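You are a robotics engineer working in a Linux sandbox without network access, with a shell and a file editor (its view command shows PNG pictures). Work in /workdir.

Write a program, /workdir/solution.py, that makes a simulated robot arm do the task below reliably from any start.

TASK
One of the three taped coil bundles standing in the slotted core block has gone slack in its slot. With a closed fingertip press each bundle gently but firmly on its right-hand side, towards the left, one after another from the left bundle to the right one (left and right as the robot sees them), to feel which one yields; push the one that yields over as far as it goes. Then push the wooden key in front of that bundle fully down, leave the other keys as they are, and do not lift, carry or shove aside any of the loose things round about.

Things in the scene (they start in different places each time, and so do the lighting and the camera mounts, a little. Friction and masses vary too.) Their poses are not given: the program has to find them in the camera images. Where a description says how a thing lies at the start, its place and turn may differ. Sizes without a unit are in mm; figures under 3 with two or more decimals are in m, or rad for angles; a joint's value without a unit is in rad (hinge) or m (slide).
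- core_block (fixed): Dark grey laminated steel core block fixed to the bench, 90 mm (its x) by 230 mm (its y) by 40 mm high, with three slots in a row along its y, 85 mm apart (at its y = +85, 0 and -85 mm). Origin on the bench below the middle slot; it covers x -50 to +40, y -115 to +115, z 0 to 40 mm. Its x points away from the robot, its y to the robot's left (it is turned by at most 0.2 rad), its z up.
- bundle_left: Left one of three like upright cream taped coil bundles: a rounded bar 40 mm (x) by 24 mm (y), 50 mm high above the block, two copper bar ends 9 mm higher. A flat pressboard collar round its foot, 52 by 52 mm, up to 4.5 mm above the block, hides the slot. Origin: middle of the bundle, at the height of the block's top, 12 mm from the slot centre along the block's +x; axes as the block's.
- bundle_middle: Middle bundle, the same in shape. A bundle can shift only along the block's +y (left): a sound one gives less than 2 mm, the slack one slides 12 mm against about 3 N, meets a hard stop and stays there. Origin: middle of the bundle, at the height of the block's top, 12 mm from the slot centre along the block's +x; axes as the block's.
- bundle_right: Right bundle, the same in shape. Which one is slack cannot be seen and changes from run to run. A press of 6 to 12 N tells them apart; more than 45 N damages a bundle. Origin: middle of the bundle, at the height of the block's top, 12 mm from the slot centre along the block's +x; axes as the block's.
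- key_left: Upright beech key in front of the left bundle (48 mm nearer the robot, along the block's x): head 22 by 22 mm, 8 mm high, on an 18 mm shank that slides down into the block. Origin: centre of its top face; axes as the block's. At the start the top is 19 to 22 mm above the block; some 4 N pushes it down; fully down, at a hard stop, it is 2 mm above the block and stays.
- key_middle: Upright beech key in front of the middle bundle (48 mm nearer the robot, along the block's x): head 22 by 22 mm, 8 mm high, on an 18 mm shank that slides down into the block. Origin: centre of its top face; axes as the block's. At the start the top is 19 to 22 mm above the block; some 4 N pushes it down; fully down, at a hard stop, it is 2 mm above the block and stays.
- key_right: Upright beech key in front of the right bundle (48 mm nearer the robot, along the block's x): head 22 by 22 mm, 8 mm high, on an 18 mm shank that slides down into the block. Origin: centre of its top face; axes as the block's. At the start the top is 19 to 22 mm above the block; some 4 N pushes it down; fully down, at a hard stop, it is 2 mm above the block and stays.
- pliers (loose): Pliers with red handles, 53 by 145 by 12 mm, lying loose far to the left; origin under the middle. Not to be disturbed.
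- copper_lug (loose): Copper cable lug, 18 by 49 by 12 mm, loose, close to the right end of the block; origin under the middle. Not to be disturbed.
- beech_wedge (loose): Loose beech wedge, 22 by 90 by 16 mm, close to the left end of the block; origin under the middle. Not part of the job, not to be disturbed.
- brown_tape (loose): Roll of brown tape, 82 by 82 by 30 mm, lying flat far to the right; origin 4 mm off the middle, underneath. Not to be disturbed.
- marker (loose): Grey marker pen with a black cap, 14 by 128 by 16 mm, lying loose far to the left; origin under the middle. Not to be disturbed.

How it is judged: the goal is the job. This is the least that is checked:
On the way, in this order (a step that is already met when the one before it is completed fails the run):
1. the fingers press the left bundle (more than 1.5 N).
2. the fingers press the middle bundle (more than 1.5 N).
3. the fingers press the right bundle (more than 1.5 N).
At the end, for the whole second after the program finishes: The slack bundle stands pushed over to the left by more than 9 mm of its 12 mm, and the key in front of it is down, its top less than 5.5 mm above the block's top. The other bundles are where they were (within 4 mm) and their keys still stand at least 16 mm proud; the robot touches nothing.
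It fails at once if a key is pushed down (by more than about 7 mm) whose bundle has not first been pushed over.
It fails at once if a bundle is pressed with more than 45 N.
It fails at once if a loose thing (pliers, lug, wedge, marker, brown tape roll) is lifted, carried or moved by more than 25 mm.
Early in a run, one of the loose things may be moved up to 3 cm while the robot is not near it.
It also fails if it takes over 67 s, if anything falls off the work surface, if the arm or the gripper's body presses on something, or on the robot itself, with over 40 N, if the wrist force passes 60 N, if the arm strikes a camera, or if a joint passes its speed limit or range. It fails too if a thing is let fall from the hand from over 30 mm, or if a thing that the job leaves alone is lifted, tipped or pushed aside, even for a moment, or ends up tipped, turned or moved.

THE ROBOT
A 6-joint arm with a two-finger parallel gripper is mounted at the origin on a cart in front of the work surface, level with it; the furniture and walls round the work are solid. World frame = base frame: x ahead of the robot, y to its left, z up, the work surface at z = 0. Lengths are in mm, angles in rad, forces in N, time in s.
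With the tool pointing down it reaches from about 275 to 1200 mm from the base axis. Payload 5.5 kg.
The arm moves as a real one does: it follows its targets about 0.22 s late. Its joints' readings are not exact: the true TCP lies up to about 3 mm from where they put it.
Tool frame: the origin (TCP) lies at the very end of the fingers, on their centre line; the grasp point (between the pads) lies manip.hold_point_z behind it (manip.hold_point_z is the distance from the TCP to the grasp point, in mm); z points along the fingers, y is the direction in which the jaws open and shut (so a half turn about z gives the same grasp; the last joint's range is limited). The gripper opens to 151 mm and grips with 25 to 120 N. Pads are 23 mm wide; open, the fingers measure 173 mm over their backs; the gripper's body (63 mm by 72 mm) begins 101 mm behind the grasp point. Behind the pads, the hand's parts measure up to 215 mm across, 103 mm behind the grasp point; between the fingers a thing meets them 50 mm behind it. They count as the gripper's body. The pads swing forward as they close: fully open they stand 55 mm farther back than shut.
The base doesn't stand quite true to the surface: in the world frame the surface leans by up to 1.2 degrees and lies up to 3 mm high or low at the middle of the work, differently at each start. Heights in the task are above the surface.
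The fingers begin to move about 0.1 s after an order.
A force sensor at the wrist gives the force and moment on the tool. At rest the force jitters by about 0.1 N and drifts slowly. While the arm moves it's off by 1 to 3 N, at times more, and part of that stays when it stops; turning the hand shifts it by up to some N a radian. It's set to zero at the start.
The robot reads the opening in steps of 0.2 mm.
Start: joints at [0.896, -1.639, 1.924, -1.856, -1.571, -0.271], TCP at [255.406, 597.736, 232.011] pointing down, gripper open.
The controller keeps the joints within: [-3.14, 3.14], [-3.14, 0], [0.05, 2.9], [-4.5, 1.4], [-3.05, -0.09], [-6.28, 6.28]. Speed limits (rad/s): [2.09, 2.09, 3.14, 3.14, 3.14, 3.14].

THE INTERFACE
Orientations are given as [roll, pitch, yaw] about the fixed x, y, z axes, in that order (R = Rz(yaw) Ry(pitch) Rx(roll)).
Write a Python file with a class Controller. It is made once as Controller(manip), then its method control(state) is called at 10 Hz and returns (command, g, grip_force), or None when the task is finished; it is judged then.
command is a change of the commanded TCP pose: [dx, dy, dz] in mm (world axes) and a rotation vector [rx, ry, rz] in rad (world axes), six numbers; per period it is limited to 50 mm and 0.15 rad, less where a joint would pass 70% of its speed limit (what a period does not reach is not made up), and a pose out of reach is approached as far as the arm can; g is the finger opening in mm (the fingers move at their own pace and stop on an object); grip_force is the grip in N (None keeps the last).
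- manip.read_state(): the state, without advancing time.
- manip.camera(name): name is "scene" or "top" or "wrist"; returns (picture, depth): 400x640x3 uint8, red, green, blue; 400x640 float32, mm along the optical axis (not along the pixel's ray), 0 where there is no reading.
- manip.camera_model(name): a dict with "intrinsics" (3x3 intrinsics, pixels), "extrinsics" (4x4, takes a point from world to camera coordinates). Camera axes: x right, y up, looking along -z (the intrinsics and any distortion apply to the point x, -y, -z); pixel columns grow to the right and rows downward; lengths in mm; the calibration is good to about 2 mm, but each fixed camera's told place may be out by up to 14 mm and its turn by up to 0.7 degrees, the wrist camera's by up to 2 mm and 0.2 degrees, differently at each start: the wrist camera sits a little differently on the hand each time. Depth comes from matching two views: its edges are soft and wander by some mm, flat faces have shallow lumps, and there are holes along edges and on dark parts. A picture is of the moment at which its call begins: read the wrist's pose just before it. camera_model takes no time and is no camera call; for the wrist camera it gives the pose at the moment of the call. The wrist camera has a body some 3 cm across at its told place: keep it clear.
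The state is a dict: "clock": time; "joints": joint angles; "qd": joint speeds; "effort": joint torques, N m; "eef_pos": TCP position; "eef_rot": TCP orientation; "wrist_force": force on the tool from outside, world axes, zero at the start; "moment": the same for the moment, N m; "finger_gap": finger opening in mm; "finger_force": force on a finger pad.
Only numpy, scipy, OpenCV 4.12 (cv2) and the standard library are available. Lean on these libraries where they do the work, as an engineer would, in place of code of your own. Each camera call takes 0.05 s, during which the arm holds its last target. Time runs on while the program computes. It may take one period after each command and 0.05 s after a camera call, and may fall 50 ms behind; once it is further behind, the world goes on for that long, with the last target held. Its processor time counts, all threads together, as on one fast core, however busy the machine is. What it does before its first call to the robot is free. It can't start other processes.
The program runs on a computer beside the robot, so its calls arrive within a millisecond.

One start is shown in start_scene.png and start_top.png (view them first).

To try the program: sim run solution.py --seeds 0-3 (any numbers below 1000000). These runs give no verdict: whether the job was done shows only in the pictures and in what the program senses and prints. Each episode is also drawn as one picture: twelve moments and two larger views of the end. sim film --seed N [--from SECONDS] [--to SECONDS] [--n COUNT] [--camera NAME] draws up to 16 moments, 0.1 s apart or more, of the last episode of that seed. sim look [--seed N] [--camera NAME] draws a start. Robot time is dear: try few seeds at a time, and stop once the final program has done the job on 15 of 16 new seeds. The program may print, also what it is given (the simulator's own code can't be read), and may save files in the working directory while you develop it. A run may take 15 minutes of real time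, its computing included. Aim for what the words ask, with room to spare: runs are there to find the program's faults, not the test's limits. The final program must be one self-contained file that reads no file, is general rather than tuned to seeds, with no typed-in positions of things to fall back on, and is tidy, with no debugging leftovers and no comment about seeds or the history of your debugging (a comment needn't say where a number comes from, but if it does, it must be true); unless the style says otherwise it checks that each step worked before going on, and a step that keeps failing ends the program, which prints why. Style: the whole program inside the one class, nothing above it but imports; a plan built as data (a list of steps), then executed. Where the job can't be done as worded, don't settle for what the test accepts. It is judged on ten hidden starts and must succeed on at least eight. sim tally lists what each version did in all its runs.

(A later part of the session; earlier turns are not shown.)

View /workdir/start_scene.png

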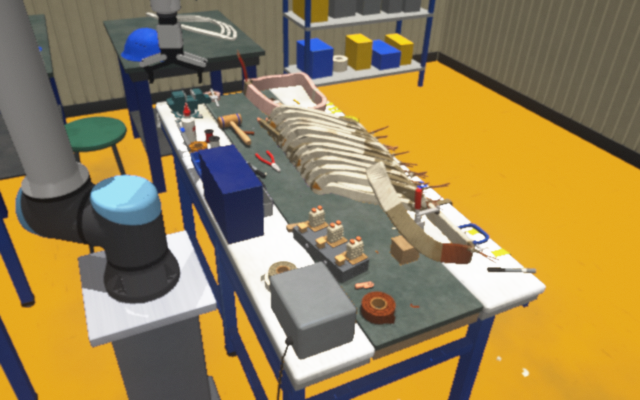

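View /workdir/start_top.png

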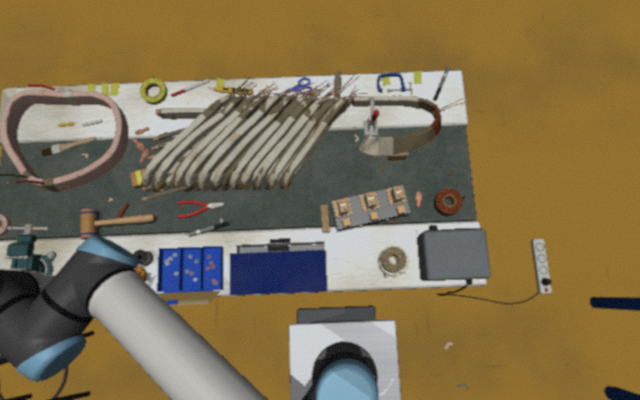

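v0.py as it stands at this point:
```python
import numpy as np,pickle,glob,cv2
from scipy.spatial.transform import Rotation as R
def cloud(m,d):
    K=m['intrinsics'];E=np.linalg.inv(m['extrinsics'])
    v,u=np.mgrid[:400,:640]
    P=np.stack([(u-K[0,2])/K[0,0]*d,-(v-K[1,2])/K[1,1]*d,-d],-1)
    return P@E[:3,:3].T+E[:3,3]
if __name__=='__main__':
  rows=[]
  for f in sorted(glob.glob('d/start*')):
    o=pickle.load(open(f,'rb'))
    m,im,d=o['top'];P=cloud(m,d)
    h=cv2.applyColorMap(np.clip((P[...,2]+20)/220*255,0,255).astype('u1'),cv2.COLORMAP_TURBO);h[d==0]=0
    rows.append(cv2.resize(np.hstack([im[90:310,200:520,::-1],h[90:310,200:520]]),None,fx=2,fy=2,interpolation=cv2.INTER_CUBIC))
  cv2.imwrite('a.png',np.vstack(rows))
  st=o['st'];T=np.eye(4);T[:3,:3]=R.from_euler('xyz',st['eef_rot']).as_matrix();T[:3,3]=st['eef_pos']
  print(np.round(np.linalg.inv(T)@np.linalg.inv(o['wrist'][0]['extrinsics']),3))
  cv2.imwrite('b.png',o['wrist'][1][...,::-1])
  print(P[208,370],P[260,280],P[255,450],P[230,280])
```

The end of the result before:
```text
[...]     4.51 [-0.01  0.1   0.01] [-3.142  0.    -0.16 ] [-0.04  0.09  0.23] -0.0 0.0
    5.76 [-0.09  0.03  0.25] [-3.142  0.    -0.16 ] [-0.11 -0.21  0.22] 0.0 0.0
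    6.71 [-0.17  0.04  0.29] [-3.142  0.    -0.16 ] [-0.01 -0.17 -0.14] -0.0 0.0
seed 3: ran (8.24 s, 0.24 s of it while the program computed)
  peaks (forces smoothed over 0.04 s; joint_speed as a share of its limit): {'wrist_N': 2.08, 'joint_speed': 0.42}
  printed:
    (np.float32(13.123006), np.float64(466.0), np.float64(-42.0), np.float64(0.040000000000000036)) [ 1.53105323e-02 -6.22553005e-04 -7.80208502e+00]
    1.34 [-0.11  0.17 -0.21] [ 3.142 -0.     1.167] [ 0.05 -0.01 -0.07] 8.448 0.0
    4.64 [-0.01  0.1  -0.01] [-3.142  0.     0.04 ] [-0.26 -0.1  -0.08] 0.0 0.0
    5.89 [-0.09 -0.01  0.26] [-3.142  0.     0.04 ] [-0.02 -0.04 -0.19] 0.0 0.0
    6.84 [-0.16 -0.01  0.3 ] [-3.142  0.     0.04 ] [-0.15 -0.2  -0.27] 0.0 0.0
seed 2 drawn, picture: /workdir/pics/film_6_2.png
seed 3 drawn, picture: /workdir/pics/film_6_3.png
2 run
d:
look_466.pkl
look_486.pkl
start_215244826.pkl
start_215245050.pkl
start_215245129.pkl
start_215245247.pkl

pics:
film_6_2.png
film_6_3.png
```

```bash
cd /workdir; cat > v1.py <<'E'
from v0 import *
o=pickle.load(open('d/look_486.pkl','rb'))
rows=[]
for k in 'abc':
    m,im,d,st=o[k+'wrist'];P=cloud(m,d)
    h=cv2.applyColorMap(np.clip((P[...,2]+10)/130*255,0,255).astype('u1'),cv2.COLORMAP_TURBO);h[d==0]=0
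    rows.append(np.hstack([im[...,::-1],h]))
rows.append(np.hstack([cv2.resize(o[k+'scene'][1][60:300,140:524,::-1],(640,400),interpolation=cv2.INTER_CUBIC) for k in 'ac']))
cv2.imwrite('a.png',np.vstack(rows))
E
python3 v1.py
```

View /workdir/a.png

View /workdir/pics/film_6_2.png

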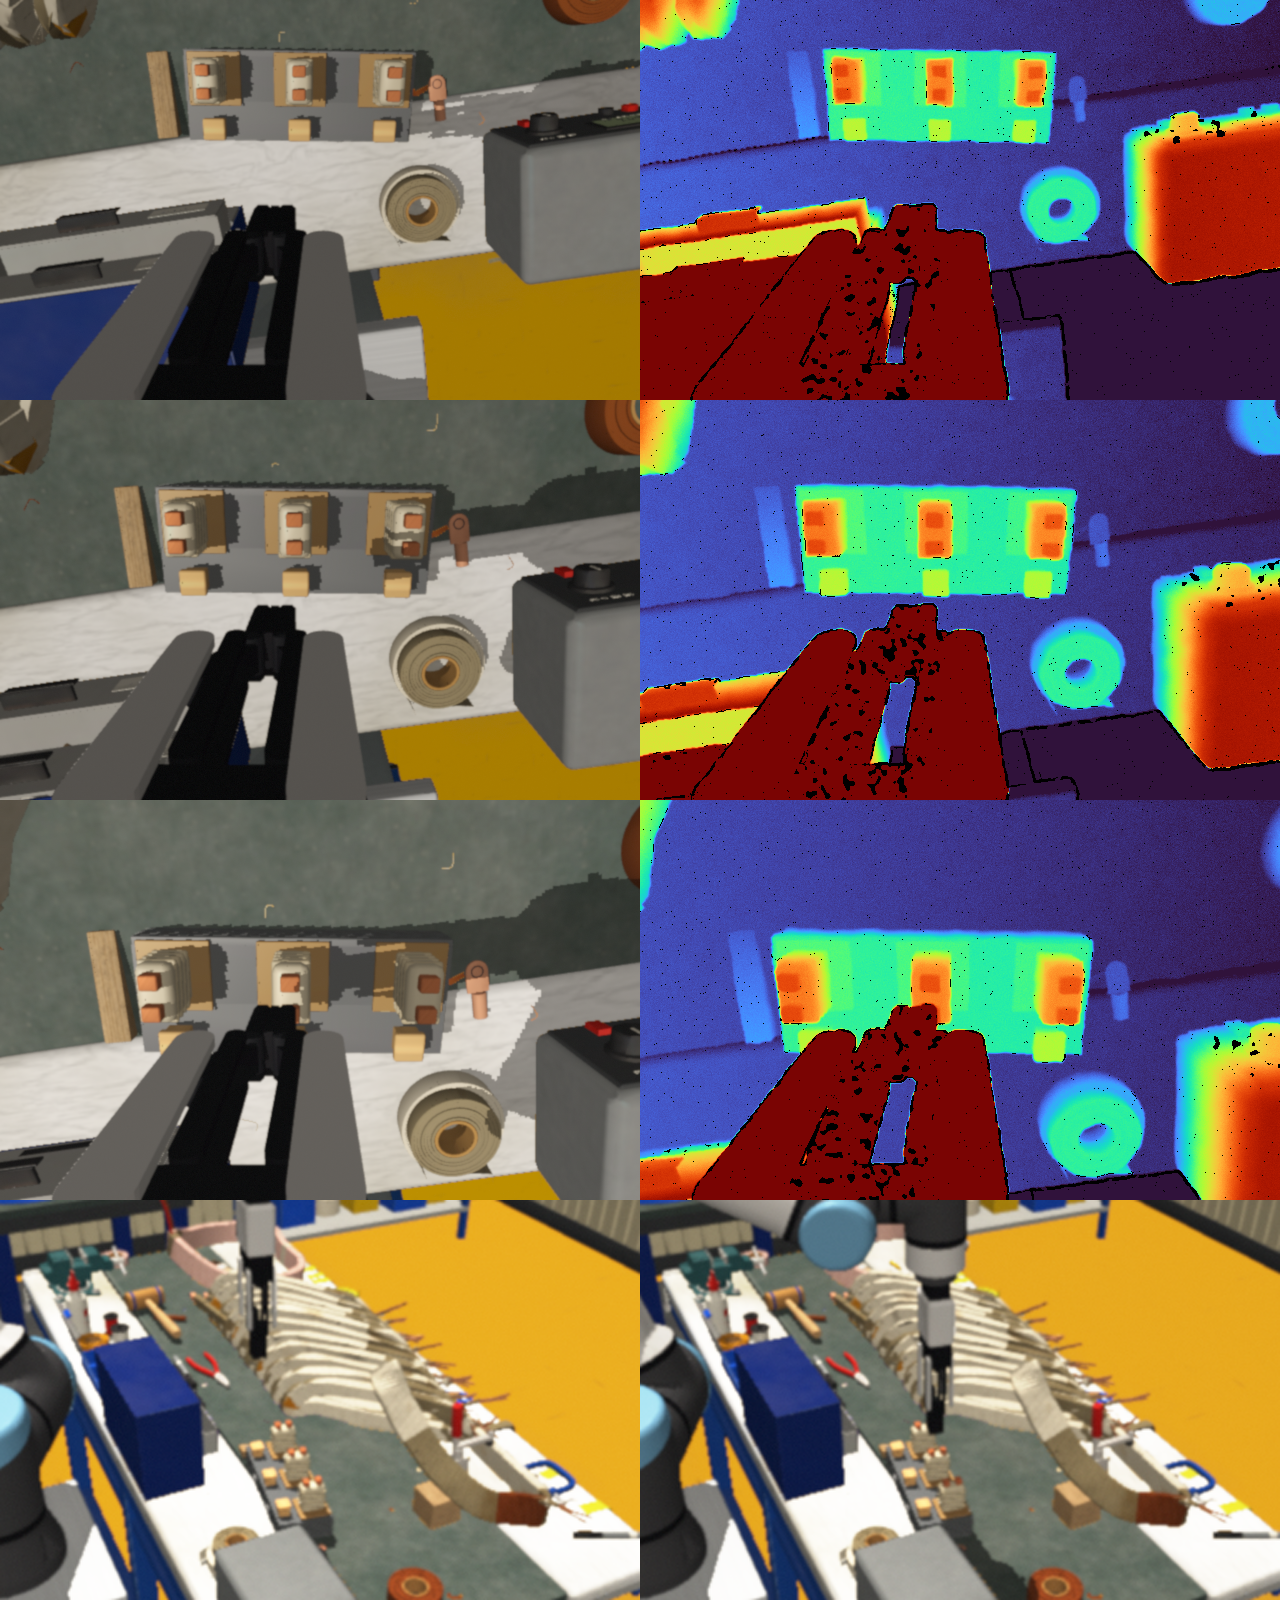

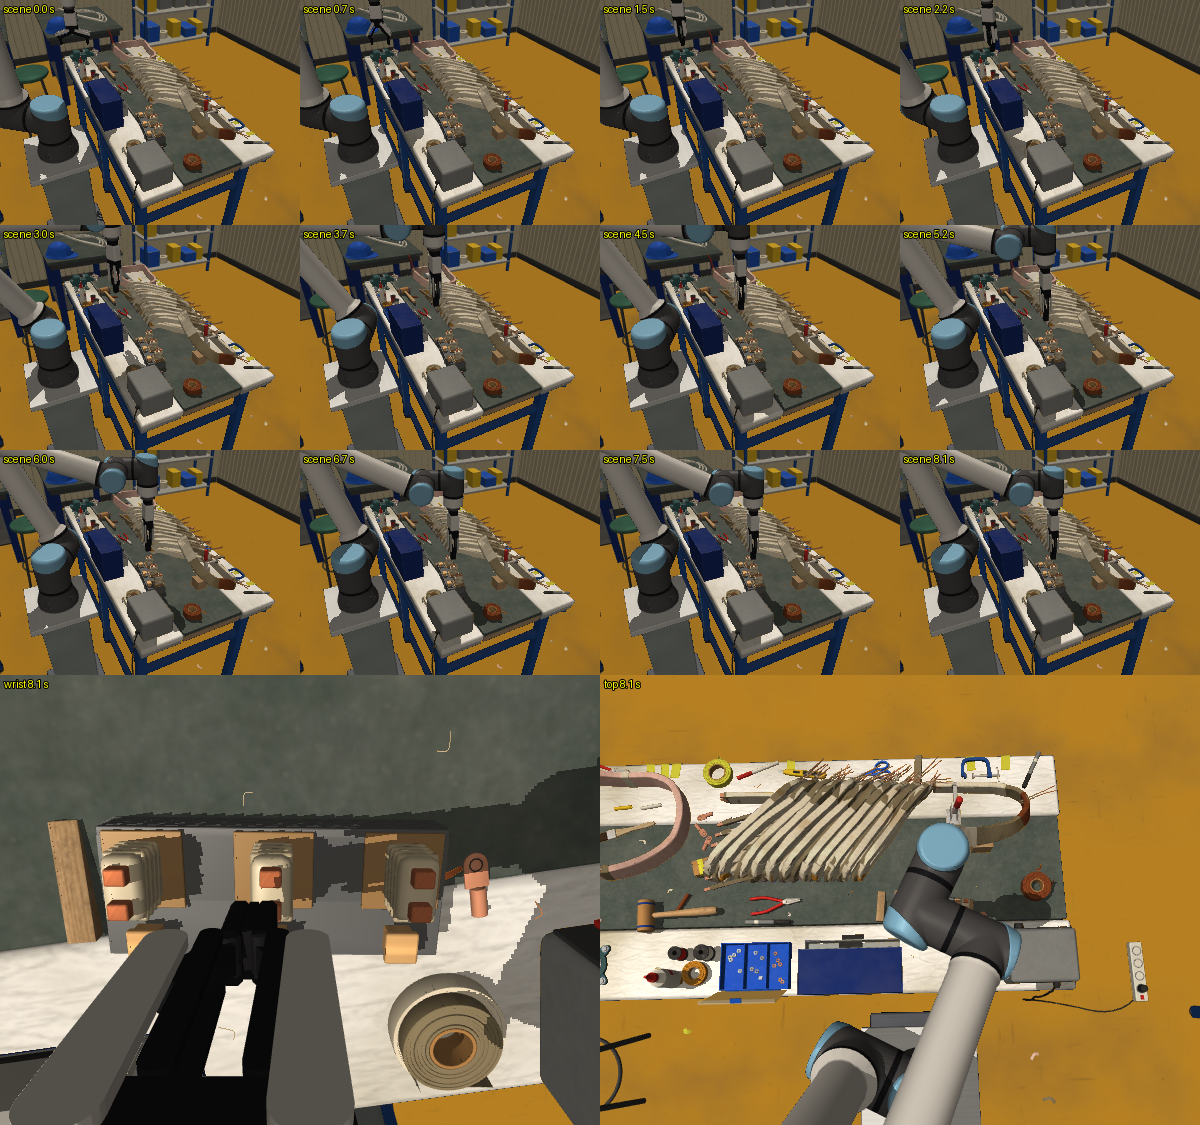

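```bash
cd /workdir; cat > v2.py <<'E'
from v0 import *
o=pickle.load(open('d/look_486.pkl','rb'))
m,im,d,st=o['awrist'];P=cloud(m,d)
Rm=R.from_euler('xyz',st['eef_rot']).as_matrix()
g=cv2.morphologyEx(d,cv2.MORPH_GRADIENT,np.ones((3,3)))
T=((P-st['eef_pos'])@Rm)[(d>0)&(g<8)]
T=T[(T[:,2]<15)&(abs(T[:,1])<80)&(abs(T[:,0])<60)]
for z in range(10,-150,-5):
    k=(T[:,2]<=z)&(T[:,2]>z-5)
    if k.sum()>3: print(z,k.sum(),'x',np.percentile(T[k,0],[2,50,98]).round(1),'y',np.percentile(T[k,1],[1,99]).round(1))
# ortho views
ims=[]
for f in ('486','466'):
  o=pickle.load(open('d/look_%s.pkl'%f,'rb'));x,y,a=o['b']
  for k in 'b':
    m,im,d,st=o[k+'wrist'];P=cloud(m,d)[d>0]
    Q=(P-[x,y,0])@R.from_euler('z',a).as_matrix()
    Q=Q[(abs(Q[:,0])<80)&(abs(Q[:,1])<150)&(Q[:,2]<130)]
    I=np.zeros((640,1200,3),'u1');Q=Q[Q[:,2].argsort()]
    c=cv2.applyColorMap(np.clip((Q[:,2]-30)/80*255,0,255).astype('u1')[:,None],cv2.COLORMAP_TURBO)[:,0]
    for q,cc in zip(Q,c): cv2.circle(I,(int(600-4*q[1]),int(320-4*q[0])),2,cc.tolist(),-1)
    ims.append(I)
cv2.imwrite('a.png',np.vstack(ims))
# blue box profile
m,im,d,st=o['awrist'];P=cloud(m,d)[d>200]
B=P[(P[:,1]>80)&(P[:,1]<260)]
for x in range(280,440,10):
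    k=(B[:,0]>x)&(B[:,0]<x+10)
    if k.sum():print(x,np.percentile(B[k,2],[50,99]).round())
E
python3 v2.py
```

View /workdir/a.png

```text
-5 63 x [ 9.6 10.5 11.5] y [-7.4 10.3]
-10 130 x [ 9.5 10.5 11.6] y [-8.1 10.7]
-15 139 x [ 9.4 10.6 11.5] y [-7.9 10.6]
-20 155 x [ 9.3 10.6 11.3] y [-7.9 10.8]
-25 159 x [ 9.2 10.5 11.4] y [-7.6 11.1]
-30 139 x [ 6.1 10.4 11.3] y [-7.9 10.8]
-35 391 x [-10.7   5.   11.2] y [-7.8 10.2]
-40 686 x [-11.    4.7  11.9] y [-12.8  15. ]
-45 441 x [-11.1   3.9  12.5] y [-15.5  16.1]
-50 377 x [-11.2   4.4  12.5] y [-15.1  16.2]
-55 286 x [-11.5  11.5  12.5] y [-14.4  16.3]
-60 384 x [-11.3  12.2  19.6] y [-27.2  29.4]
-65 622 x [-11.6  18.9  19.8] y [-29.5  31.1]
-70 698 x [-11.4  19.   19.8] y [-29.8  31.2]
-75 777 x [-11.2  19.   19.9] y [-30.   31.2]
-80 801 x [-11.6  19.1  19.9] y [-30.1  31.4]
-85 859 x [-11.6  19.2  20. ] y [-30.1  31.5]
-90 1073 x [-11.4  19.1  20.1] y [-30.2  31.5]
-95 1217 x [-11.5  19.   20. ] y [-30.2  31.7]
-100 1135 x [11.2 19.1 20. ] y [-30.3  31.5]
-105 1314 x [11.2 19.2 20. ] y [-30.3  31.4]
-110 1505 x [10.8 19.2 20.1] y [-30.3  31.5]
-115 1661 x [11.  19.2 20.1] y [-30.2  31.5]
-120 1870 x [11.3 19.2 20.1] y [-30.5  31.7]
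-125 1861 x [10.6 19.3 20.1] y [-30.4  32.1]
-130 1951 x [14.6 19.4 20.3] y [-30.6  31.9]
-135 3405 x [14.8 18.9 20.2] y [-30.3  31.8]
-140 3884 x [14.7 18.9 20.2] y [-30.9  31.9]
-145 2898 x [15.4 19.4 20.3] y [-30.9  32.1]
280 [172. 174.]
290 [172. 174.]
300 [172. 174.]
310 [172. 174.]
320 [172. 174.]
330 [172. 174.]
340 [154. 174.]
350 [140. 173.]
360 [132. 158.]
370 [ -2. 106.]
380 [ 80. 111.]
390 [ -1. 102.]
400 [-2. 14.]
410 [-1. 13.]
420 [-1. 13.]
430 [-2. 11.]
```

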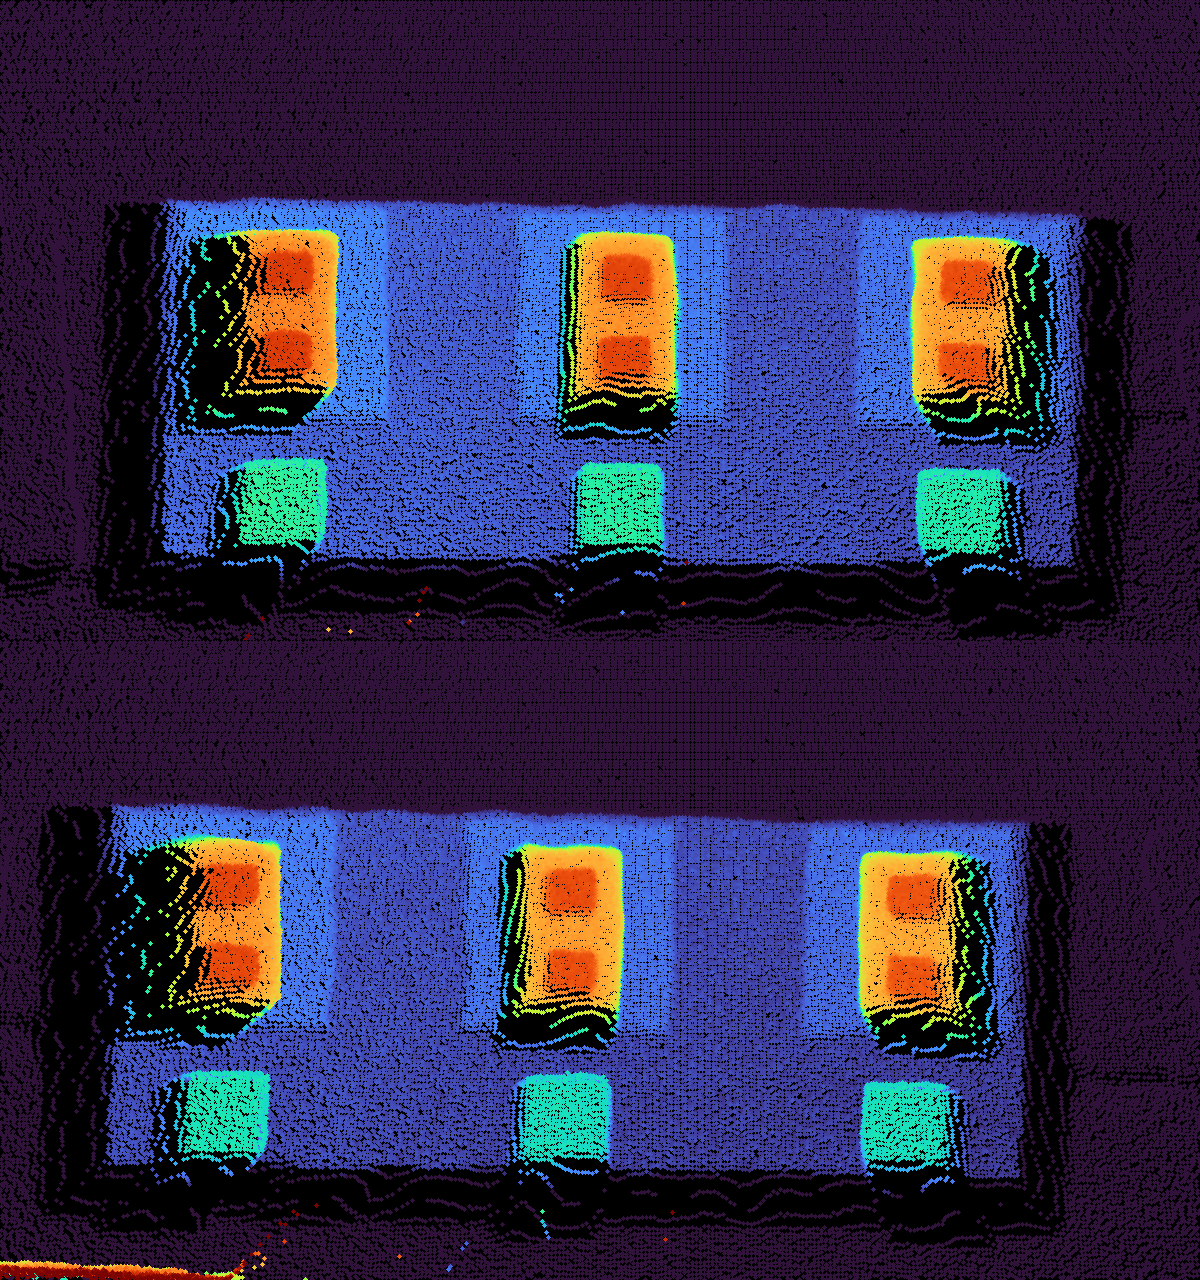

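```bash
cd /workdir; cat > solution.py <<'E'
import cv2
import numpy as np
from scipy.spatial.transform import Rotation


class Controller:
    """Feels for the slack coil bundle, pushes it over and drives its key home.

    Positions are in mm in the block frame: origin on the block's top over the
    middle slot, x away from the robot, y to its left, z up. Each step of the
    plan is a generator that yields one command per control period and raises
    StepFailed when its check does not pass.
    """

    class StepFailed(Exception):
        """A step did not have the effect it should have."""

    PERIOD = 0.1
    ATTEMPTS = 3
    GRIP = 60.0

    # The workpiece.
    NAMES = ("left", "middle", "right")
    SLOT_Y = (85.0, 0.0, -85.0)
    BLOCK_HEIGHT = 40.0
    BUNDLE_X, BUNDLE_HALF_WIDTH, BUNDLE_HEIGHT = 12.0, 12.0, 50.0
    KEY_X, KEY_UP, KEY_DOWN = -36.0, 20.5, 2.0

    # Where the closed fingertip goes.
    TIP_HALF_WIDTH = 10.5
    TRAVEL_Z = 240.0                  # over the clutter on the bench
    HOP_Z = 78.0                      # over the bundles
    PRESS_Z = 27.0                    # only the slim tip is beside the bundle
    FAR_VIEW = (-60.0, 22.0, TRAVEL_Z)
    NEAR_VIEW = (-36.0, 22.0, 145.0)
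    STANDOFF = 7.0

    # Forces, N.
    PRESS_FORCE = 8.5
    KEY_FORCE = 12.0
    BUMP_FORCE = 15.0

    def __init__(self, manip):
        self.manip = manip
        self.state = manip.read_state()
        self.target_pos, self.target_rot = self.tool_pose()
        self.origin = np.zeros(3)
        self.axes = Rotation.identity()
        self.bundles = None           # middles of the bundles before any press
        self.keys = None              # centres of the keys' tops at the start
        self.reach = [None] * 3       # how far each press went past the bundle's side
        self.slack = None
        self.plan = [
            ("find the block", self.find_block, ()),
            ("go to the block", self.approach_block, ()),
            ("measure bundles and keys", self.measure_parts, ()),
            ("press the left bundle", self.press_bundle, (0,)),
            ("press the middle bundle", self.press_bundle, (1,)),
            ("press the right bundle", self.press_bundle, (2,)),
            ("confirm the slack bundle is over", self.confirm_slack, ()),
            ("push its key down", self.push_key, ()),
        ]
        self.commands = self.execute()

    def control(self, state):
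        self.state = state
        command = next(self.commands, None)
        return None if command is None else (command, 0.0, self.GRIP)

    def execute(self):
        """Runs the plan, and stops at a step that keeps failing."""
        for name, step, arguments in self.plan:
            for attempt in range(1, self.ATTEMPTS + 1):
                try:
                    yield from step(*arguments)
                    break
                except self.StepFailed as reason:
                    print(f"{name}, attempt {attempt}: {reason}")
                    yield from self.recover()
            else:
                print(f"Stopped: could not {name}.")
                return
        print(f"Done: the {self.NAMES[self.slack]} bundle is over and its key is down.")

    # ---- Steps ----

    def find_block(self):
        yield from self.hold(1)
        self.match_block(self.cloud("top"))

    def approach_block(self):
        lifted = self.to_block(self.target_pos)
        lifted[2] = self.TRAVEL_Z
        yield from self.move(lifted, speed=200, turn=False)
        yield from self.move(self.FAR_VIEW, speed=380)
        yield from self.settle()
        if self.state["finger_gap"] > 2:
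            raise self.StepFailed("the fingers are not closed")
        self.match_block(self.cloud("wrist"))

    def measure_parts(self):
        points = yield from self.look()
        self.level_frame(points)
        self.centre_frame(self.see_keys(points))
        self.bundles, self.keys = self.see_bundles(points), self.see_keys(points)
        layout = [(x, y) for x in (self.BUNDLE_X, self.KEY_X) for y in self.SLOT_Y]
        misfit = np.abs(np.vstack([self.bundles, self.keys])[:, :2] - layout).max()
        if misfit > 4:
            raise self.StepFailed(f"a bundle or key is seen {misfit:.1f} mm out of place")

    def press_bundle(self, index):
        """Presses a bundle leftwards; a slack one slides until it meets its stop."""
        x, y, _ = self.bundles[index]
        touch_y = y - self.BUNDLE_HALF_WIDTH - self.TIP_HALF_WIDTH
        start_y = touch_y - self.STANDOFF
        yield from self.move((x, start_y - 5, self.HOP_Z))
        yield from self.move((x, start_y, self.PRESS_Z), speed=70)
        end, force = yield from self.push((0, 1, 0), self.PRESS_FORCE, self.STANDOFF + 20)
        self.reach[index] = end[1] - touch_y
        print(f"{self.NAMES[index]} bundle: {force:.1f} N at {self.reach[index]:+.1f} mm")
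        yield from self.move((x, end[1] - 8, self.PRESS_Z))
        yield from self.move((x, end[1] - 10, self.HOP_Z))
        if self.reach[index] < -5:
            raise self.StepFailed("the finger was stopped short of the bundle")

    def confirm_slack(self):
        """Picks the bundle that felt slack and has the camera confirm it."""
        self.slack = int(np.argmax(self.reach))
        points = yield from self.look()
        shifts = self.see_bundles(points)[:, 1] - self.bundles[:, 1]
        print("bundles seen shifted by", shifts.round(1), "mm")
        if self.reach[self.slack] - np.median(self.reach) < 5:
            raise self.StepFailed("no bundle was felt to yield")
        if np.abs(np.delete(shifts, self.slack)).max() > 4:
            raise self.StepFailed("a bundle that felt sound has moved")
        if shifts[self.slack] < 10.5:
            yield from self.press_bundle(self.slack)
            raise self.StepFailed("the slack bundle was not fully over")

    def push_key(self):
        x, y, top = self.keys[self.slack]
        yield from self.move((x, y, self.HOP_Z))
        yield from self.move((x, y, top + self.STANDOFF), speed=70)
        end, force = yield from self.push((0, 0, -1), self.KEY_FORCE, self.STANDOFF + top + 4)
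        yield from self.move((x, y, self.HOP_Z))
        points = yield from self.look()
        heights = np.array([self.height_at(points, key) for key in self.keys])
        print(f"key: {force:.1f} N at height {end[2]:.1f} mm; keys seen at", heights.round(1), "mm")
        if heights[self.slack] > self.KEY_DOWN + 2:
            raise self.StepFailed("the key is not fully down")

    def recover(self):
        """Lets go of any contact by rising straight up."""
        point = self.to_block(self.target_pos)
        point[2] = max(point[2], self.HOP_Z)
        yield from self.move(point, turn=False, guarded=False)
        yield from self.hold(4)

    # ---- Motion ----

    def tool_pose(self):
        return np.array(self.state["eef_pos"]), Rotation.from_euler("xyz", self.state["eef_rot"])

    def to_block(self, points):
        return self.axes.apply(points - self.origin, inverse=True)

    def command(self, pos, rot):
        """The command that takes the arm's target to the given world pose."""
        change = np.r_[pos - self.target_pos, (rot * self.target_rot.inv()).as_rotvec()]
        self.target_pos, self.target_rot = pos, rot
        return change

    def hold(self, periods):
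        for _ in range(periods):
            yield np.zeros(6)

    def settle(self):
        """Waits until the arm rests at its target."""
        yield from self.hold(3)
        for _ in range(12):
            yield from self.hold(1)
            error = np.linalg.norm(self.state["eef_pos"] - self.target_pos)
            if error < 1 and np.abs(self.state["qd"]).max() < 0.01:
                return
        self.target_pos, self.target_rot = self.tool_pose()
        raise self.StepFailed(f"the arm stays {error:.1f} mm from its target")

    def move(self, point, speed=130, turn=True, guarded=True):
        """Smooth straight move at a mean speed in mm/s, fingers square to the block."""
        pos, rot = self.target_pos, self.target_rot
        shift = self.origin + self.axes.apply(point) - pos
        upright = self.axes * Rotation.from_euler("x", np.pi)
        twist = (upright * rot.inv()).as_rotvec() if turn else np.zeros(3)
        seconds = max(np.linalg.norm(shift) / speed, np.linalg.norm(twist) / 0.6, 0.4)
        tare = np.array(self.state["wrist_force"])
        for t in np.linspace(0, 1, int(np.ceil(seconds / self.PERIOD)) + 1)[1:]:
            share = t * t * (3 - 2 * t)
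            yield self.command(pos + share * shift, Rotation.from_rotvec(share * twist) * rot)
            force = self.state["wrist_force"]
            if guarded and min(np.linalg.norm(force), np.linalg.norm(force - tare)) > self.BUMP_FORCE:
                yield self.command(pos, self.target_rot) if False else self.command(*self.tool_pose())
                raise self.StepFailed("the hand bumped into something")

    def push(self, direction, wanted, travel):
        """Creeps along a direction until the wanted force holds; returns place and force."""
        yield from self.settle()
        readings = []
        for _ in range(3):
            readings.append(self.state["wrist_force"])
            yield from self.hold(1)
        tare, start, way = np.mean(readings, axis=0), self.target_pos, self.axes.apply(direction)
        held = 0
        while (self.target_pos - start) @ way < travel:
            force = (tare - self.state["wrist_force"]) @ way
            held = held + 1 if force > wanted - 1.5 else 0
            if held >= 4:
                return self.to_block(self.state["eef_pos"]), force
            advance = np.clip(0.05 * (wanted - force), -0.3, 0.35)
            yield self.command(self.target_pos + advance * way, self.target_rot)
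        raise self.StepFailed("the finger met no firm resistance")

    # ---- Vision ----

    def cloud(self, camera):
        """The world points in one depth picture."""
        model = self.manip.camera_model(camera)
        _, depth = self.manip.camera(camera)
        rows, columns = np.nonzero(depth > 0)
        rays = np.c_[columns, rows, np.ones(len(rows))] @ np.linalg.inv(model["intrinsics"]).T
        pose = np.linalg.inv(model["extrinsics"])
        return (rays * (1, -1, -1) * depth[rows, columns, None]) @ pose[:3, :3].T + pose[:3, 3]

    def look(self):
        """Goes to the close viewpoint and returns the world points round the block."""
        yield from self.move(self.NEAR_VIEW)
        yield from self.settle()
        points = self.cloud("wrist")
        return points[(np.abs(self.to_block(points)) < (70, 130, 75)).all(axis=1)]

    def fit_plane(self, points, tolerances):
        """(a, b, c) of the level-ish plane z = a x + b y + c that most points lie on."""
        design = np.c_[points[:, :2], np.ones(len(points))]
        plane = np.array([0.0, 0.0, np.median(points[:, 2]) if len(points) else 0.0])
        for tolerance in tolerances:
            near = np.abs(design @ plane - points[:, 2]) < tolerance
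            if near.sum() < 100:
                raise self.StepFailed("too little of a flat surface is in view")
            plane = np.linalg.lstsq(design[near], points[near, 2], rcond=None)[0]
        return plane

    def block_template(self, yaw, cell):
        """Height map of the turned block, and the mask of the cells that count."""
        across, along = np.mgrid[-22:23, -36:37] * cell
        x = across * np.cos(yaw) + along * np.sin(yaw)
        y = along * np.cos(yaw) - across * np.sin(yaw)
        heights = self.BLOCK_HEIGHT * ((np.abs(x + 5) < 45) & (np.abs(y) < 115))
        for slot in self.SLOT_Y:
            heights[(np.abs(x - self.BUNDLE_X) < 20) & (np.abs(y - slot) < 12)] += self.BUNDLE_HEIGHT
            heights[(np.abs(x - self.KEY_X) < 11) & (np.abs(y - slot) < 11)] += self.KEY_UP
        mask = (x > -54) & (x < 60) & (np.abs(y) < 128)
        return heights.astype(np.float32), mask.astype(np.float32)

    def match_block(self, points):
        """Sets the block frame roughly, by matching the block's relief over the bench."""
        cell, corner, shape = 4.0, np.array([200.0, -600.0]), (175, 300)
        cells = np.floor((points[:, :2] - corner) / cell).astype(int)
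        keep = ((cells >= 0) & (cells < shape)).all(axis=1) & (np.abs(points[:, 2] - 75) < 125)
        points, cells = points[keep], cells[keep]
        bench = self.fit_plane(points[points[:, 2] < 40][::5], (20, 10, 6, 4))
        heights = np.clip(points[:, 2] - points[:, :2] @ bench[:2] - bench[2], 0, 110)
        relief = np.zeros(shape, np.float32)
        np.maximum.at(relief, tuple(cells.T), heights.astype(np.float32))
        matches = []
        for yaw in np.linspace(-0.24, 0.24, 13):
            template, mask = self.block_template(yaw, cell)
            cost = cv2.matchTemplate(relief, template, cv2.TM_SQDIFF, mask=mask) / mask.sum()
            lowest, _, (column, row), _ = cv2.minMaxLoc(cost)
            place = corner + cell * (np.array([row, column]) + np.array(template.shape) / 2)
            matches.append((np.sqrt(max(lowest, 0)), yaw, *place))
        misfit, yaw, x, y = min(matches)
        if misfit > 21:
            raise self.StepFailed(f"nothing looks like the block (best misfit {misfit:.0f} mm)")
        self.origin = np.array([x, y, bench @ (x, y, 1) + self.BLOCK_HEIGHT])
        self.axes = Rotation.from_euler("z", yaw)

    def level_frame(self, points):
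        """Lays the block frame on the bare steel between the slots."""
        local = self.to_block(points)
        x, y, z = local.T
        bare = (np.abs(np.abs(y) - 42.5) < 10) & (np.abs(x + 5) < 35) & (np.abs(z) < 12)
        a, b, c = self.fit_plane(local[bare], (4, 2, 1.2))
        self.origin = self.origin + self.axes.apply((0, 0, c))
        self.axes = self.axes * Rotation.from_rotvec((b, -a, 0))

    def centre_frame(self, keys):
        """Lines the block frame up with the row of keys."""
        row = keys[0] - keys[2]
        turn = Rotation.from_euler("z", np.arctan2(-row[0], row[1]))
        shift = keys.mean(axis=0) * (1, 1, 0) - turn.apply((self.KEY_X, 0, 0))
        self.origin = self.origin + self.axes.apply(shift)
        self.axes = self.axes * turn

    def top_face(self, local, centre, half_size, depth, what):
        """Middle and height of the highest thing inside a box in the block frame."""
        inside = local[(np.abs(local - centre) < half_size).all(axis=1)]
        if len(inside) < 80:
            raise self.StepFailed(f"a {what} is not seen")
        face = inside[inside[:, 2] > np.percentile(inside[:, 2], 75) - depth]
        middle = np.percentile(face[:, :2], (3, 97), axis=0).mean(axis=0)
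        return np.r_[middle, np.median(face[:, 2])]

    def see_bundles(self, points):
        local = self.to_block(points)
        return np.array([self.top_face(local, (self.BUNDLE_X, y + 6, 55), (30, 30, 10), 12, "bundle")
                         for y in self.SLOT_Y])

    def see_keys(self, points):
        local = self.to_block(points)
        return np.array([self.top_face(local, (self.KEY_X - 3, y, self.KEY_UP), (19, 22, 6), 2, "key")
                         for y in self.SLOT_Y])

    def height_at(self, points, place):
        local = self.to_block(points)
        patch = local[(np.abs(local[:, :2] - place[:2]) < 6).all(axis=1), 2]
        if len(patch) < 20:
            raise self.StepFailed("a key is not seen")
        return np.median(patch)
E
sed -i 's/yield self.command(pos, self.target_rot) if False else self.command(\*self.tool_pose())/yield self.command(*self.tool_pose())/' solution.py
cat > dbg_tail.py <<'E'

import pickle
_B=Controller
class Controller(_B):
    def __init__(s,m):
        s.log=[];s.clouds=[];s.pushing=0;s.np_=0
        super().__init__(m)
    def cloud(s,c):
        p=super().cloud(c);s.clouds.append((c,p.astype('f4')));return p
    def push(s,*a):
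        s.np_+=1;s.pushing=s.np_
        try: r=yield from super().push(*a)
        finally: s.pushing=0
        return r
    def control(s,st):
        t=s.to_block(s.target_pos)
        r=super().control(st)
        s.log.append(np.r_[st['clock'],s.pushing,t,s.to_block(st['eef_pos']),s.axes.apply(st['wrist_force'],inverse=True),st['finger_gap']])
        if r is None:
            print('origin',s.origin.round(1),s.axes.as_rotvec().round(3),'\n',s.bundles.round(1).tolist(),s.keys.round(1).tolist())
            pickle.dump(dict(log=np.array(s.log),clouds=s.clouds,origin=s.origin,axes=s.axes.as_matrix()),open('d/run_%d_%d.pkl'%tuple(s.origin[:2]),'wb'))
        return r
E
cat > off.py <<'E'
from v0 import *
from solution import Controller
class M:
    def __init__(s,st):s.st=st
    def read_state(s):return s.st
    def camera_model(s,n):return s.o[0]
    def camera(s,n):return s.o[1],s.o[2]
import time
for f in sorted(glob.glob('d/start*')):
    o=pickle.load(open(f,'rb'));m=M(o['st']);c=Controller(m);m.o=o['top'];t=time.time();c.match_block(c.cloud('top'));print(c.origin,c.axes.as_rotvec(),time.time()-t)
for f in glob.glob('d/look*'):
    o=pickle.load(open(f,'rb'));m=M(o['stop'][3]);c=Controller(m)
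    for k in ('stop','awrist'):
        m.o=o[k];c.match_block(c.cloud('top'));print(c.origin,c.axes.as_rotvec())
    for k in ('awrist','bwrist'):
        m.o=o[k];p=c.cloud('');c.level_frame(p);c.centre_frame(c.see_keys(p));print(c.origin,c.axes.as_rotvec());print(c.see_bundles(p).round(1).tolist(),c.see_keys(p).round(1).tolist())
E
python3 off.py
```

```text
[458.         -46.          39.19018748] [0.   0.   0.04] 0.5412604808807373
[470.        -38.         47.5887883] [ 0.   0.  -0.2] 0.34462642669677734
[482.         -46.          47.32241387] [ 0.    0.   -0.16] 0.20311355590820312
[458.         170.          31.88660778] [0.   0.   0.16] 0.23600363731384277
[458.         -46.          39.22696604] [0.   0.   0.04]
[462.         -34.          35.66676248] [0.   0.   0.04]
[462.25258511 -34.32832706  36.06242521] [ 0.01154025 -0.01698813  0.02444332]
[[11.9, 84.5, 50.5], [11.9, 0.1, 50.6], [11.8, -84.1, 50.5]] [[-35.8, 84.8, 20.1], [-36.2, -0.4, 20.2], [-35.9, -84.5, 21.0]]
[462.74975068 -33.88131375  36.24939511] [ 0.01194432 -0.01786462  0.02585404]
[[12.1, 83.2, 50.6], [12.2, -0.9, 50.3], [11.8, -84.7, 50.3]] [[-36.0, 84.7, 20.0], [-36.1, -0.1, 19.7], [-36.0, -84.6, 21.1]]
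[482.         -46.          47.31795422] [ 0.    0.   -0.16]
[474.         -50.          37.71446707] [ 0.    0.   -0.16]
[474.20671311 -49.66634381  38.07390831] [ 0.01753308  0.00243361 -0.17295975]
[[11.9, 84.0, 50.2], [11.9, -0.4, 50.0], [11.7, -84.4, 50.3]] [[-36.1, 84.2, 19.9], [-35.9, 0.1, 20.7], [-36.1, -84.3, 21.5]]
[474.90421757 -49.72779188  37.91368028] [ 0.01789767  0.00228427 -0.17360171]
[[12.2, 83.6, 50.2], [12.0, -0.3, 50.3], [12.1, -83.8, 50.4]] [[-36.1, 84.3, 19.7], [-35.8, 0.3, 20.4], [-36.1, -84.6, 21.2]]
```

```bash
cd /workdir; cat solution.py dbg_tail.py > dbg.py; sim run dbg.py --seeds 2; cat > pl.py <<'E'
import pickle,sys,numpy as np
np.set_printoptions(suppress=True,linewidth=200,precision=2)
L=pickle.load(open(sys.argv[1],'rb'))['log']
for k in range(1,int(L[:,1].max())+1):
    a=L[L[:,1]==k];ax=1 if k<4 else 2
    print('push',k)
    for r in a[::int(sys.argv[2]) if len(sys.argv)>2 else 1]: print('%.1f %.2f %.2f'%(r[0],r[2+ax],r[5+ax]),r[8:11])
print('free max',np.abs(L[L[:,1]==0][:,8:11]).max(0))
E
python3 pl.py d/run_*
```

```text
seed 2: ran (43.41 s, 0.56 s of it while the program computed)
  peaks (forces smoothed over 0.04 s; joint_speed as a share of its limit): {'wrist_N': 31.41, 'joint_speed': 0.49}
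  printed:
    left bundle: 10.7 N at +14.3 mm
    middle bundle: 10.7 N at +1.5 mm
    right bundle: 10.8 N at +0.1 mm
    bundles seen shifted by [11.6  0.9  0.7] mm
    key: 23.5 N at height 1.3 mm; keys seen at [ 2.1 20.6 21.5] mm
    Done: the left bundle is over and its key is down.
    origin [474.2 -49.5  37.9] [ 0.016 -0.    -0.172] 
     [[11.8, 83.6, 50.5], [11.8, -0.0, 49.9], [11.4, -84.0, 50.2]] [[-36.1, 84.1, 20.0], [-35.8, -0.1, 20.7], [-36.1, -84.1, 21.2]]
seed 2 drawn, picture: /workdir/pics/film_7_2.png
1 run
push 1
6.7 54.14 53.10 [-0.05 -0.13 -0.93]
6.8 54.14 53.64 [ 0.21  0.2  -0.43]
6.9 54.14 53.93 [ 0.08 -0.11  0.21]
7.0 54.14 54.05 [-0.15 -0.32  0.1 ]
7.1 54.14 54.11 [-0.18 -0.26  0.03]
7.2 54.14 54.13 [-0.1  -0.2   0.21]
7.3 54.14 54.14 [-0.35 -0.26  0.25]
7.4 54.14 54.14 [-0.36 -0.2   0.22]
7.5 54.49 54.16 [-0.33 -0.18  0.24]
7.6 54.84 54.28 [-0.29 -0.19  0.31]
7.7 55.19 54.52 [-0.36 -0.27  0.13]
7.8 55.54 54.83 [-0.36 -0.1   0.09]
7.9 55.89 55.16 [-0.23 -0.41  0.03]
8.0 56.24 55.50 [-0.34 -0.22  0.11]
8.1 56.59 55.85 [-0.22 -0.12  0.37]
8.2 56.94 56.20 [-0.   -0.21  0.07]
8.3 57.29 56.55 [-0.29 -0.13  0.04]
8.4 57.64 56.89 [-0.03 -0.2  -0.02]
8.5 57.99 57.24 [ 0.11 -0.36 -0.01]
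8.6 58.34 57.60 [ 0.01 -0.35 -0.24]
8.7 58.69 57.95 [-0.13 -0.41 -0.  ]
8.8 59.04 58.29 [-0.04 -0.35  0.17]
8.9 59.39 58.64 [-0.1  -0.25  0.09]
9.0 59.74 58.99 [-0.19 -0.27  0.12]
9.1 60.09 59.34 [-0.1 -0.4 -0. ]
9.2 60.44 59.70 [ 0.01 -0.29 -0.03]
9.3 60.79 60.04 [-0.03 -0.36 -0.05]
9.4 61.14 60.40 [-0.05 -0.31  0.12]
9.5 61.49 60.75 [-0.16 -0.36  0.03]
9.6 61.84 61.10 [-0.26 -0.45  0.09]
9.7 62.19 61.43 [-0.08 -0.33  0.08]
9.8 62.54 61.80 [-0.19 -0.33  0.19]
9.9 62.89 62.14 [-0.21 -0.25 -0.08]
10.0 63.24 62.49 [-0.24 -0.24  0.12]
10.1 63.59 62.85 [-0.04 -0.36  0.04]
10.2 63.94 63.07 [-0.12 -3.01 -0.56]
10.3 64.23 63.31 [-0.1  -3.45 -0.73]
10.4 64.49 63.63 [-0.26 -3.27 -0.46]
10.5 64.77 63.93 [-0.34 -3.44 -0.62]
10.6 65.03 64.20 [-0.29 -3.41 -0.42]
10.7 65.30 64.48 [-0.11 -3.14 -0.32]
10.8 65.58 64.75 [-0.31 -3.36 -0.37]
10.9 65.85 65.02 [-0.32 -3.4  -0.22]
11.0 66.11 65.29 [-0.12 -3.41 -0.35]
11.1 66.38 65.57 [-0.4  -3.37 -0.29]
11.2 66.65 65.85 [-0.34 -3.37 -0.16]
11.3 66.92 66.10 [-0.5  -3.27 -0.09]
11.4 67.19 66.37 [-0.58 -3.51 -0.18]
11.5 67.45 66.65 [-0.61 -3.43 -0.22]
11.6 67.72 66.90 [-0.51 -3.31 -0.27]
11.7 67.99 67.18 [-0.57 -3.48 -0.18]
11.8 68.25 67.44 [-0.48 -3.28  0.01]
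11.9 68.53 67.71 [-0.52 -3.41 -0.08]
12.0 68.79 67.97 [-0.6  -3.36  0.05]
12.1 69.06 68.25 [-0.54 -3.33 -0.06]
12.2 69.33 68.51 [-0.6  -3.25 -0.04]
12.3 69.61 68.79 [-0.59 -3.34 -0.16]
12.4 69.88 69.05 [-0.65 -3.33  0.02]
12.5 70.15 69.33 [-0.59 -3.52 -0.07]
12.6 70.41 69.60 [-0.76 -3.49 -0.12]
12.7 70.67 69.87 [-0.79 -3.48  0.15]
12.8 70.93 70.13 [-0.84 -3.33  0.04]
12.9 71.20 70.40 [-1.01 -3.17  0.13]
13.0 71.48 70.66 [-0.85 -3.43  0.18]
13.1 71.75 70.93 [-0.92 -3.27  0.09]
13.2 72.02 71.20 [-0.92 -3.53  0.01]
13.3 72.28 71.48 [-0.98 -3.2   0.21]
13.4 72.56 71.73 [-0.93 -3.31  0.13]
13.5 72.83 72.01 [-1.07 -3.37  0.17]
13.6 73.10 72.28 [-1.31 -3.57  0.1 ]
13.7 73.36 72.55 [-1.   -3.32  0.19]
13.8 73.63 72.82 [-1.03 -3.48  0.13]
13.9 73.89 73.09 [-1.08 -3.34  0.19]
14.0 74.16 73.35 [-1.08 -3.25  0.14]
14.1 74.43 73.62 [-0.99 -3.36  0.19]
14.2 74.70 73.89 [-1.13 -3.25  0.32]
14.3 74.98 74.17 [-1.12 -3.24  0.06]
14.4 75.25 74.43 [-1.14 -3.33  0.3 ]
14.5 75.52 74.71 [-1.1  -3.25  0.35]
14.6 75.80 74.98 [-1.3  -3.1   0.39]
14.7 76.08 75.20 [-1.17 -4.56  0.16]
14.8 76.29 75.30 [-1.39 -7.03 -0.08]
14.9 76.37 75.38 [-1.53 -8.84 -0.27]
15.0 76.37 75.43 [ -1.6  -10.35  -0.28]
15.1 76.29 75.45 [ -1.81 -10.92  -0.34]
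push 2
17.6 -29.52 -30.54 [ 0.56  0.05 -0.09]
17.7 -29.52 -30.00 [-0.2  -0.29 -0.27]
17.8 -29.52 -29.71 [-0.33 -0.33 -0.23]
17.9 -29.52 -29.60 [-0.24 -0.22 -0.08]
18.0 -29.52 -29.54 [-0.26 -0.22  0.17]
18.1 -29.52 -29.53 [-0.03 -0.2   0.1 ]
18.2 -29.52 -29.52 [ 0.04 -0.2   0.17]
18.3 -29.52 -29.52 [-0.11 -0.13  0.27]
18.4 -29.17 -29.50 [-0.13 -0.09  0.12]
18.5 -28.82 -29.38 [-0.15 -0.13  0.18]
18.6 -28.47 -29.12 [-0.16 -0.12  0.1 ]
18.7 -28.12 -28.83 [ 0.   -0.26  0.3 ]
18.8 -27.77 -28.50 [-0.12 -0.01  0.24]
18.9 -27.42 -28.16 [-0.13 -0.05  0.1 ]
19.0 -27.07 -27.82 [-0.07  0.08  0.02]
19.1 -26.72 -27.46 [-0.18 -0.29 -0.05]
19.2 -26.37 -27.12 [-0.21 -0.13  0.05]
19.3 -26.02 -26.76 [-0.15 -0.2   0.1 ]
19.4 -25.67 -26.41 [-0.08 -0.08  0.01]
19.5 -25.32 -26.06 [-0.14 -0.17 -0.12]
19.6 -24.97 -25.72 [-0.33 -0.3  -0.07]
19.7 -24.62 -25.36 [-0.26 -0.34 -0.05]
19.8 -24.27 -25.01 [-0.18 -0.14  0.13]
19.9 -23.92 -24.67 [-0.35 -0.22 -0.08]
20.0 -23.57 -24.31 [-0.12 -0.24 -0.12]
20.1 -23.22 -23.97 [-0.21 -0.2  -0.02]
20.2 -22.87 -23.61 [-0.16 -0.19 -0.09]
20.3 -22.52 -23.27 [-0.23 -0.38 -0.05]
20.4 -22.17 -22.91 [-0.22 -0.14 -0.14]
20.5 -21.82 -22.56 [-0.18 -0.13 -0.08]
20.6 -21.47 -22.28 [ 0.   -2.12 -0.76]
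20.7 -21.14 -22.09 [ 0.19 -3.17 -1.5 ]
20.8 -20.86 -21.77 [-0.   -3.28 -1.41]
20.9 -20.59 -21.46 [-0.03 -3.53 -1.34]
21.0 -20.33 -21.28 [ 0.17 -5.55 -2.36]
21.1 -20.17 -21.16 [ 0.28 -7.62 -3.14]
21.2 -20.12 -21.10 [ 0.36 -9.45 -3.8 ]
21.3 -20.16 -21.05 [  0.45 -10.53  -4.15]
push 3
23.7 -113.45 -114.48 [-0.   -0.14  0.1 ]
23.8 -113.45 -113.92 [-0.14 -0.04  0.38]
23.9 -113.45 -113.63 [-0.1  -0.05  0.03]
24.0 -113.45 -113.51 [-0.27 -0.18 -0.06]
24.1 -113.45 -113.48 [-0.18 -0.    0.14]
24.2 -113.45 -113.46 [ 0.01 -0.18  0.26]
24.3 -113.45 -113.45 [-0.14 -0.05  0.22]
24.4 -113.45 -113.45 [-0.04 -0.15  0.15]
24.5 -113.10 -113.44 [ 0.03 -0.2   0.28]
24.6 -112.75 -113.31 [ 0.06 -0.21  0.29]
24.7 -112.40 -113.06 [-0.03 -0.35  0.22]
24.8 -112.05 -112.77 [-0.1  -0.28  0.18]
24.9 -111.70 -112.43 [ 0.04 -0.29  0.21]
25.0 -111.35 -112.09 [-0.13 -0.06  0.19]
25.1 -111.00 -111.75 [-0.14 -0.43  0.11]
25.2 -110.65 -111.39 [ 0.   -0.2  -0.09]
25.3 -110.30 -111.05 [-0.17 -0.16 -0.2 ]
25.4 -109.95 -110.70 [-0.17 -0.2  -0.05]
25.5 -109.60 -110.35 [-0.37 -0.38  0.18]
25.6 -109.25 -110.01 [-0.28 -0.28  0.18]
25.7 -108.90 -109.64 [-0.15 -0.36  0.3 ]
25.8 -108.55 -109.30 [-0.27 -0.33  0.1 ]
25.9 -108.20 -108.95 [-0.06 -0.24  0.02]
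26.0 -107.85 -108.59 [-0.01 -0.35  0.04]
26.1 -107.50 -108.25 [-0.08 -0.44  0.22]
26.2 -107.15 -107.90 [-0.08 -0.4   0.09]
26.3 -106.80 -107.60 [-0.04 -1.98 -0.89]
26.4 -106.47 -107.41 [ 0.25 -3.5  -2.02]
26.5 -106.22 -107.09 [ 0.11 -3.48 -1.89]
26.6 -105.96 -106.81 [ 0.2  -3.66 -1.97]
26.7 -105.72 -106.59 [ 0.49 -5.55 -3.14]
26.8 -105.57 -106.49 [ 0.7  -7.84 -4.46]
26.9 -105.53 -106.42 [ 1.02 -9.51 -5.53]
27.0 -105.58 -106.38 [  0.96 -10.41  -6.2 ]
push 4
31.4 26.98 37.38 [-0.45 -0.8   0.22]
31.5 26.98 32.10 [-0.1  -0.14 -0.51]
31.6 26.98 29.30 [-0.17 -0.43 -0.04]
31.7 26.98 27.95 [-0.19 -0.1   0.08]
31.8 26.98 27.38 [ 0.02 -0.2   0.1 ]
31.9 26.98 27.16 [-0.16 -0.08  0.02]
32.0 26.98 27.05 [-0.35 -0.11  0.13]
32.1 26.98 27.01 [-0.34 -0.09  0.02]
32.2 26.63 26.99 [-0.21 -0.07  0.11]
32.3 26.28 26.85 [-0.21  0.03  0.03]
32.4 25.93 26.61 [-0.22 -0.11  0.14]
32.5 25.58 26.30 [-0.31 -0.16  0.15]
32.6 25.23 25.98 [-0.34 -0.33  0.16]
32.7 24.88 25.63 [-0.34 -0.15  0.14]
32.8 24.53 25.29 [-0.28 -0.21  0.1 ]
32.9 24.18 24.95 [-0.46 -0.27  0.16]
33.0 23.83 24.59 [-0.3  -0.16  0.19]
33.1 23.48 24.24 [-0.28 -0.17  0.04]
33.2 23.13 23.89 [-0.22 -0.24  0.05]
33.3 22.78 23.54 [-0.33 -0.09  0.02]
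33.4 22.43 23.19 [-0.17 -0.27  0.1 ]
33.5 22.08 22.84 [-0.27 -0.23  0.13]
33.6 21.73 22.49 [-0.31 -0.18  0.2 ]
33.7 21.38 22.14 [-0.32 -0.31  0.15]
33.8 21.03 21.79 [-0.26 -0.17  0.11]
33.9 20.68 21.44 [-0.37 -0.37  0.05]
34.0 20.33 21.09 [-0.17 -0.34  0.16]
34.1 19.98 20.74 [-0.11 -0.13  0.22]
34.2 19.63 20.39 [-0.04 -0.06  0.  ]
34.3 19.28 20.04 [-0.   -0.17  0.15]
34.4 18.93 19.69 [-0.35 -0.03  0.07]
34.5 18.58 19.40 [-1.89  0.07  3.63]
34.6 18.23 19.07 [-2.23  0.06  3.51]
34.7 17.88 18.72 [-2.23 -0.11  3.43]
34.8 17.53 18.37 [-2.2  -0.07  3.6 ]
34.9 17.18 18.04 [-2.31 -0.04  3.56]
35.0 16.83 17.67 [-2.42 -0.1   3.48]
35.1 16.48 17.33 [-2.34 -0.1   3.58]
35.2 16.13 16.99 [-2.03 -0.19  3.69]
35.3 15.78 16.62 [-2.01 -0.01  3.62]
35.4 15.43 16.28 [-2.34 -0.04  3.58]
35.5 15.08 15.93 [-2.23 -0.05  3.66]
35.6 14.73 15.57 [-2.05  0.01  3.46]
35.7 14.38 15.22 [-1.99 -0.12  3.5 ]
35.8 14.03 14.89 [-2.   -0.02  3.72]
35.9 13.68 14.53 [-2.02  0.07  3.54]
36.0 13.33 14.17 [-2.04  0.07  3.71]
36.1 12.98 13.83 [-2.23  0.17  3.65]
36.2 12.63 13.48 [-2.11  0.05  3.54]
36.3 12.28 13.14 [-2.25  0.14  3.71]
36.4 11.93 12.77 [-2.33 -0.19  3.62]
36.5 11.58 12.42 [-2.36 -0.12  3.6 ]
36.6 11.23 12.08 [-2.32 -0.16  3.62]
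36.7 10.88 11.74 [-2.15 -0.11  3.68]
36.8 10.53 11.38 [-2.08 -0.    3.7 ]
36.9 10.18 11.03 [-2.13 -0.16  3.71]
37.0 9.83 10.68 [-2.11 -0.11  3.77]
37.1 9.48 10.32 [-1.99  0.09  3.68]
37.2 9.13 9.97 [-2.11 -0.    3.54]
37.3 8.78 9.62 [-2.09  0.06  3.72]
37.4 8.43 9.28 [-2.31  0.08  3.64]
37.5 8.08 8.93 [-2.15  0.07  3.79]
37.6 7.73 8.58 [-2.08  0.02  3.97]
37.7 7.38 8.24 [-2.16 -0.13  3.72]
37.8 7.03 7.88 [-2.01 -0.1   3.8 ]
37.9 6.68 7.52 [-2.17 -0.22  3.86]
38.0 6.33 7.17 [-2.07 -0.23  3.84]
38.1 5.98 6.82 [-2.02 -0.1   3.4 ]
38.2 5.63 6.48 [-2.22 -0.3   3.62]
38.3 5.28 6.13 [-2.35 -0.22  3.74]
38.4 4.93 5.78 [-2.12 -0.28  3.57]
38.5 4.58 5.42 [-2.21 -0.23  3.54]
38.6 4.23 5.07 [-2.03 -0.2   3.64]
38.7 3.88 4.73 [-2.3  -0.23  3.63]
38.8 3.53 4.38 [-2.28  0.02  3.58]
38.9 3.18 4.02 [-2.16 -0.1   3.75]
39.0 2.83 3.69 [-2.15 -0.13  3.72]
39.1 2.48 3.32 [-2.02 -0.23  3.57]
39.2 2.13 2.97 [-2.25 -0.15  3.66]
39.3 1.78 2.62 [-2.27 -0.26  3.59]
39.4 1.43 2.27 [-2.19 -0.3   3.67]
39.5 1.08 1.92 [-2.18 -0.31  3.57]
39.6 0.73 1.57 [-2.13 -0.44  3.55]
39.7 0.38 1.37 [-8.21  0.07 15.07]
39.8 0.53 1.27 [-13.93   0.72  25.03]
39.9 0.83 1.24 [-15.88   0.72  27.72]
free max [13.71 10.96 23.55]
```

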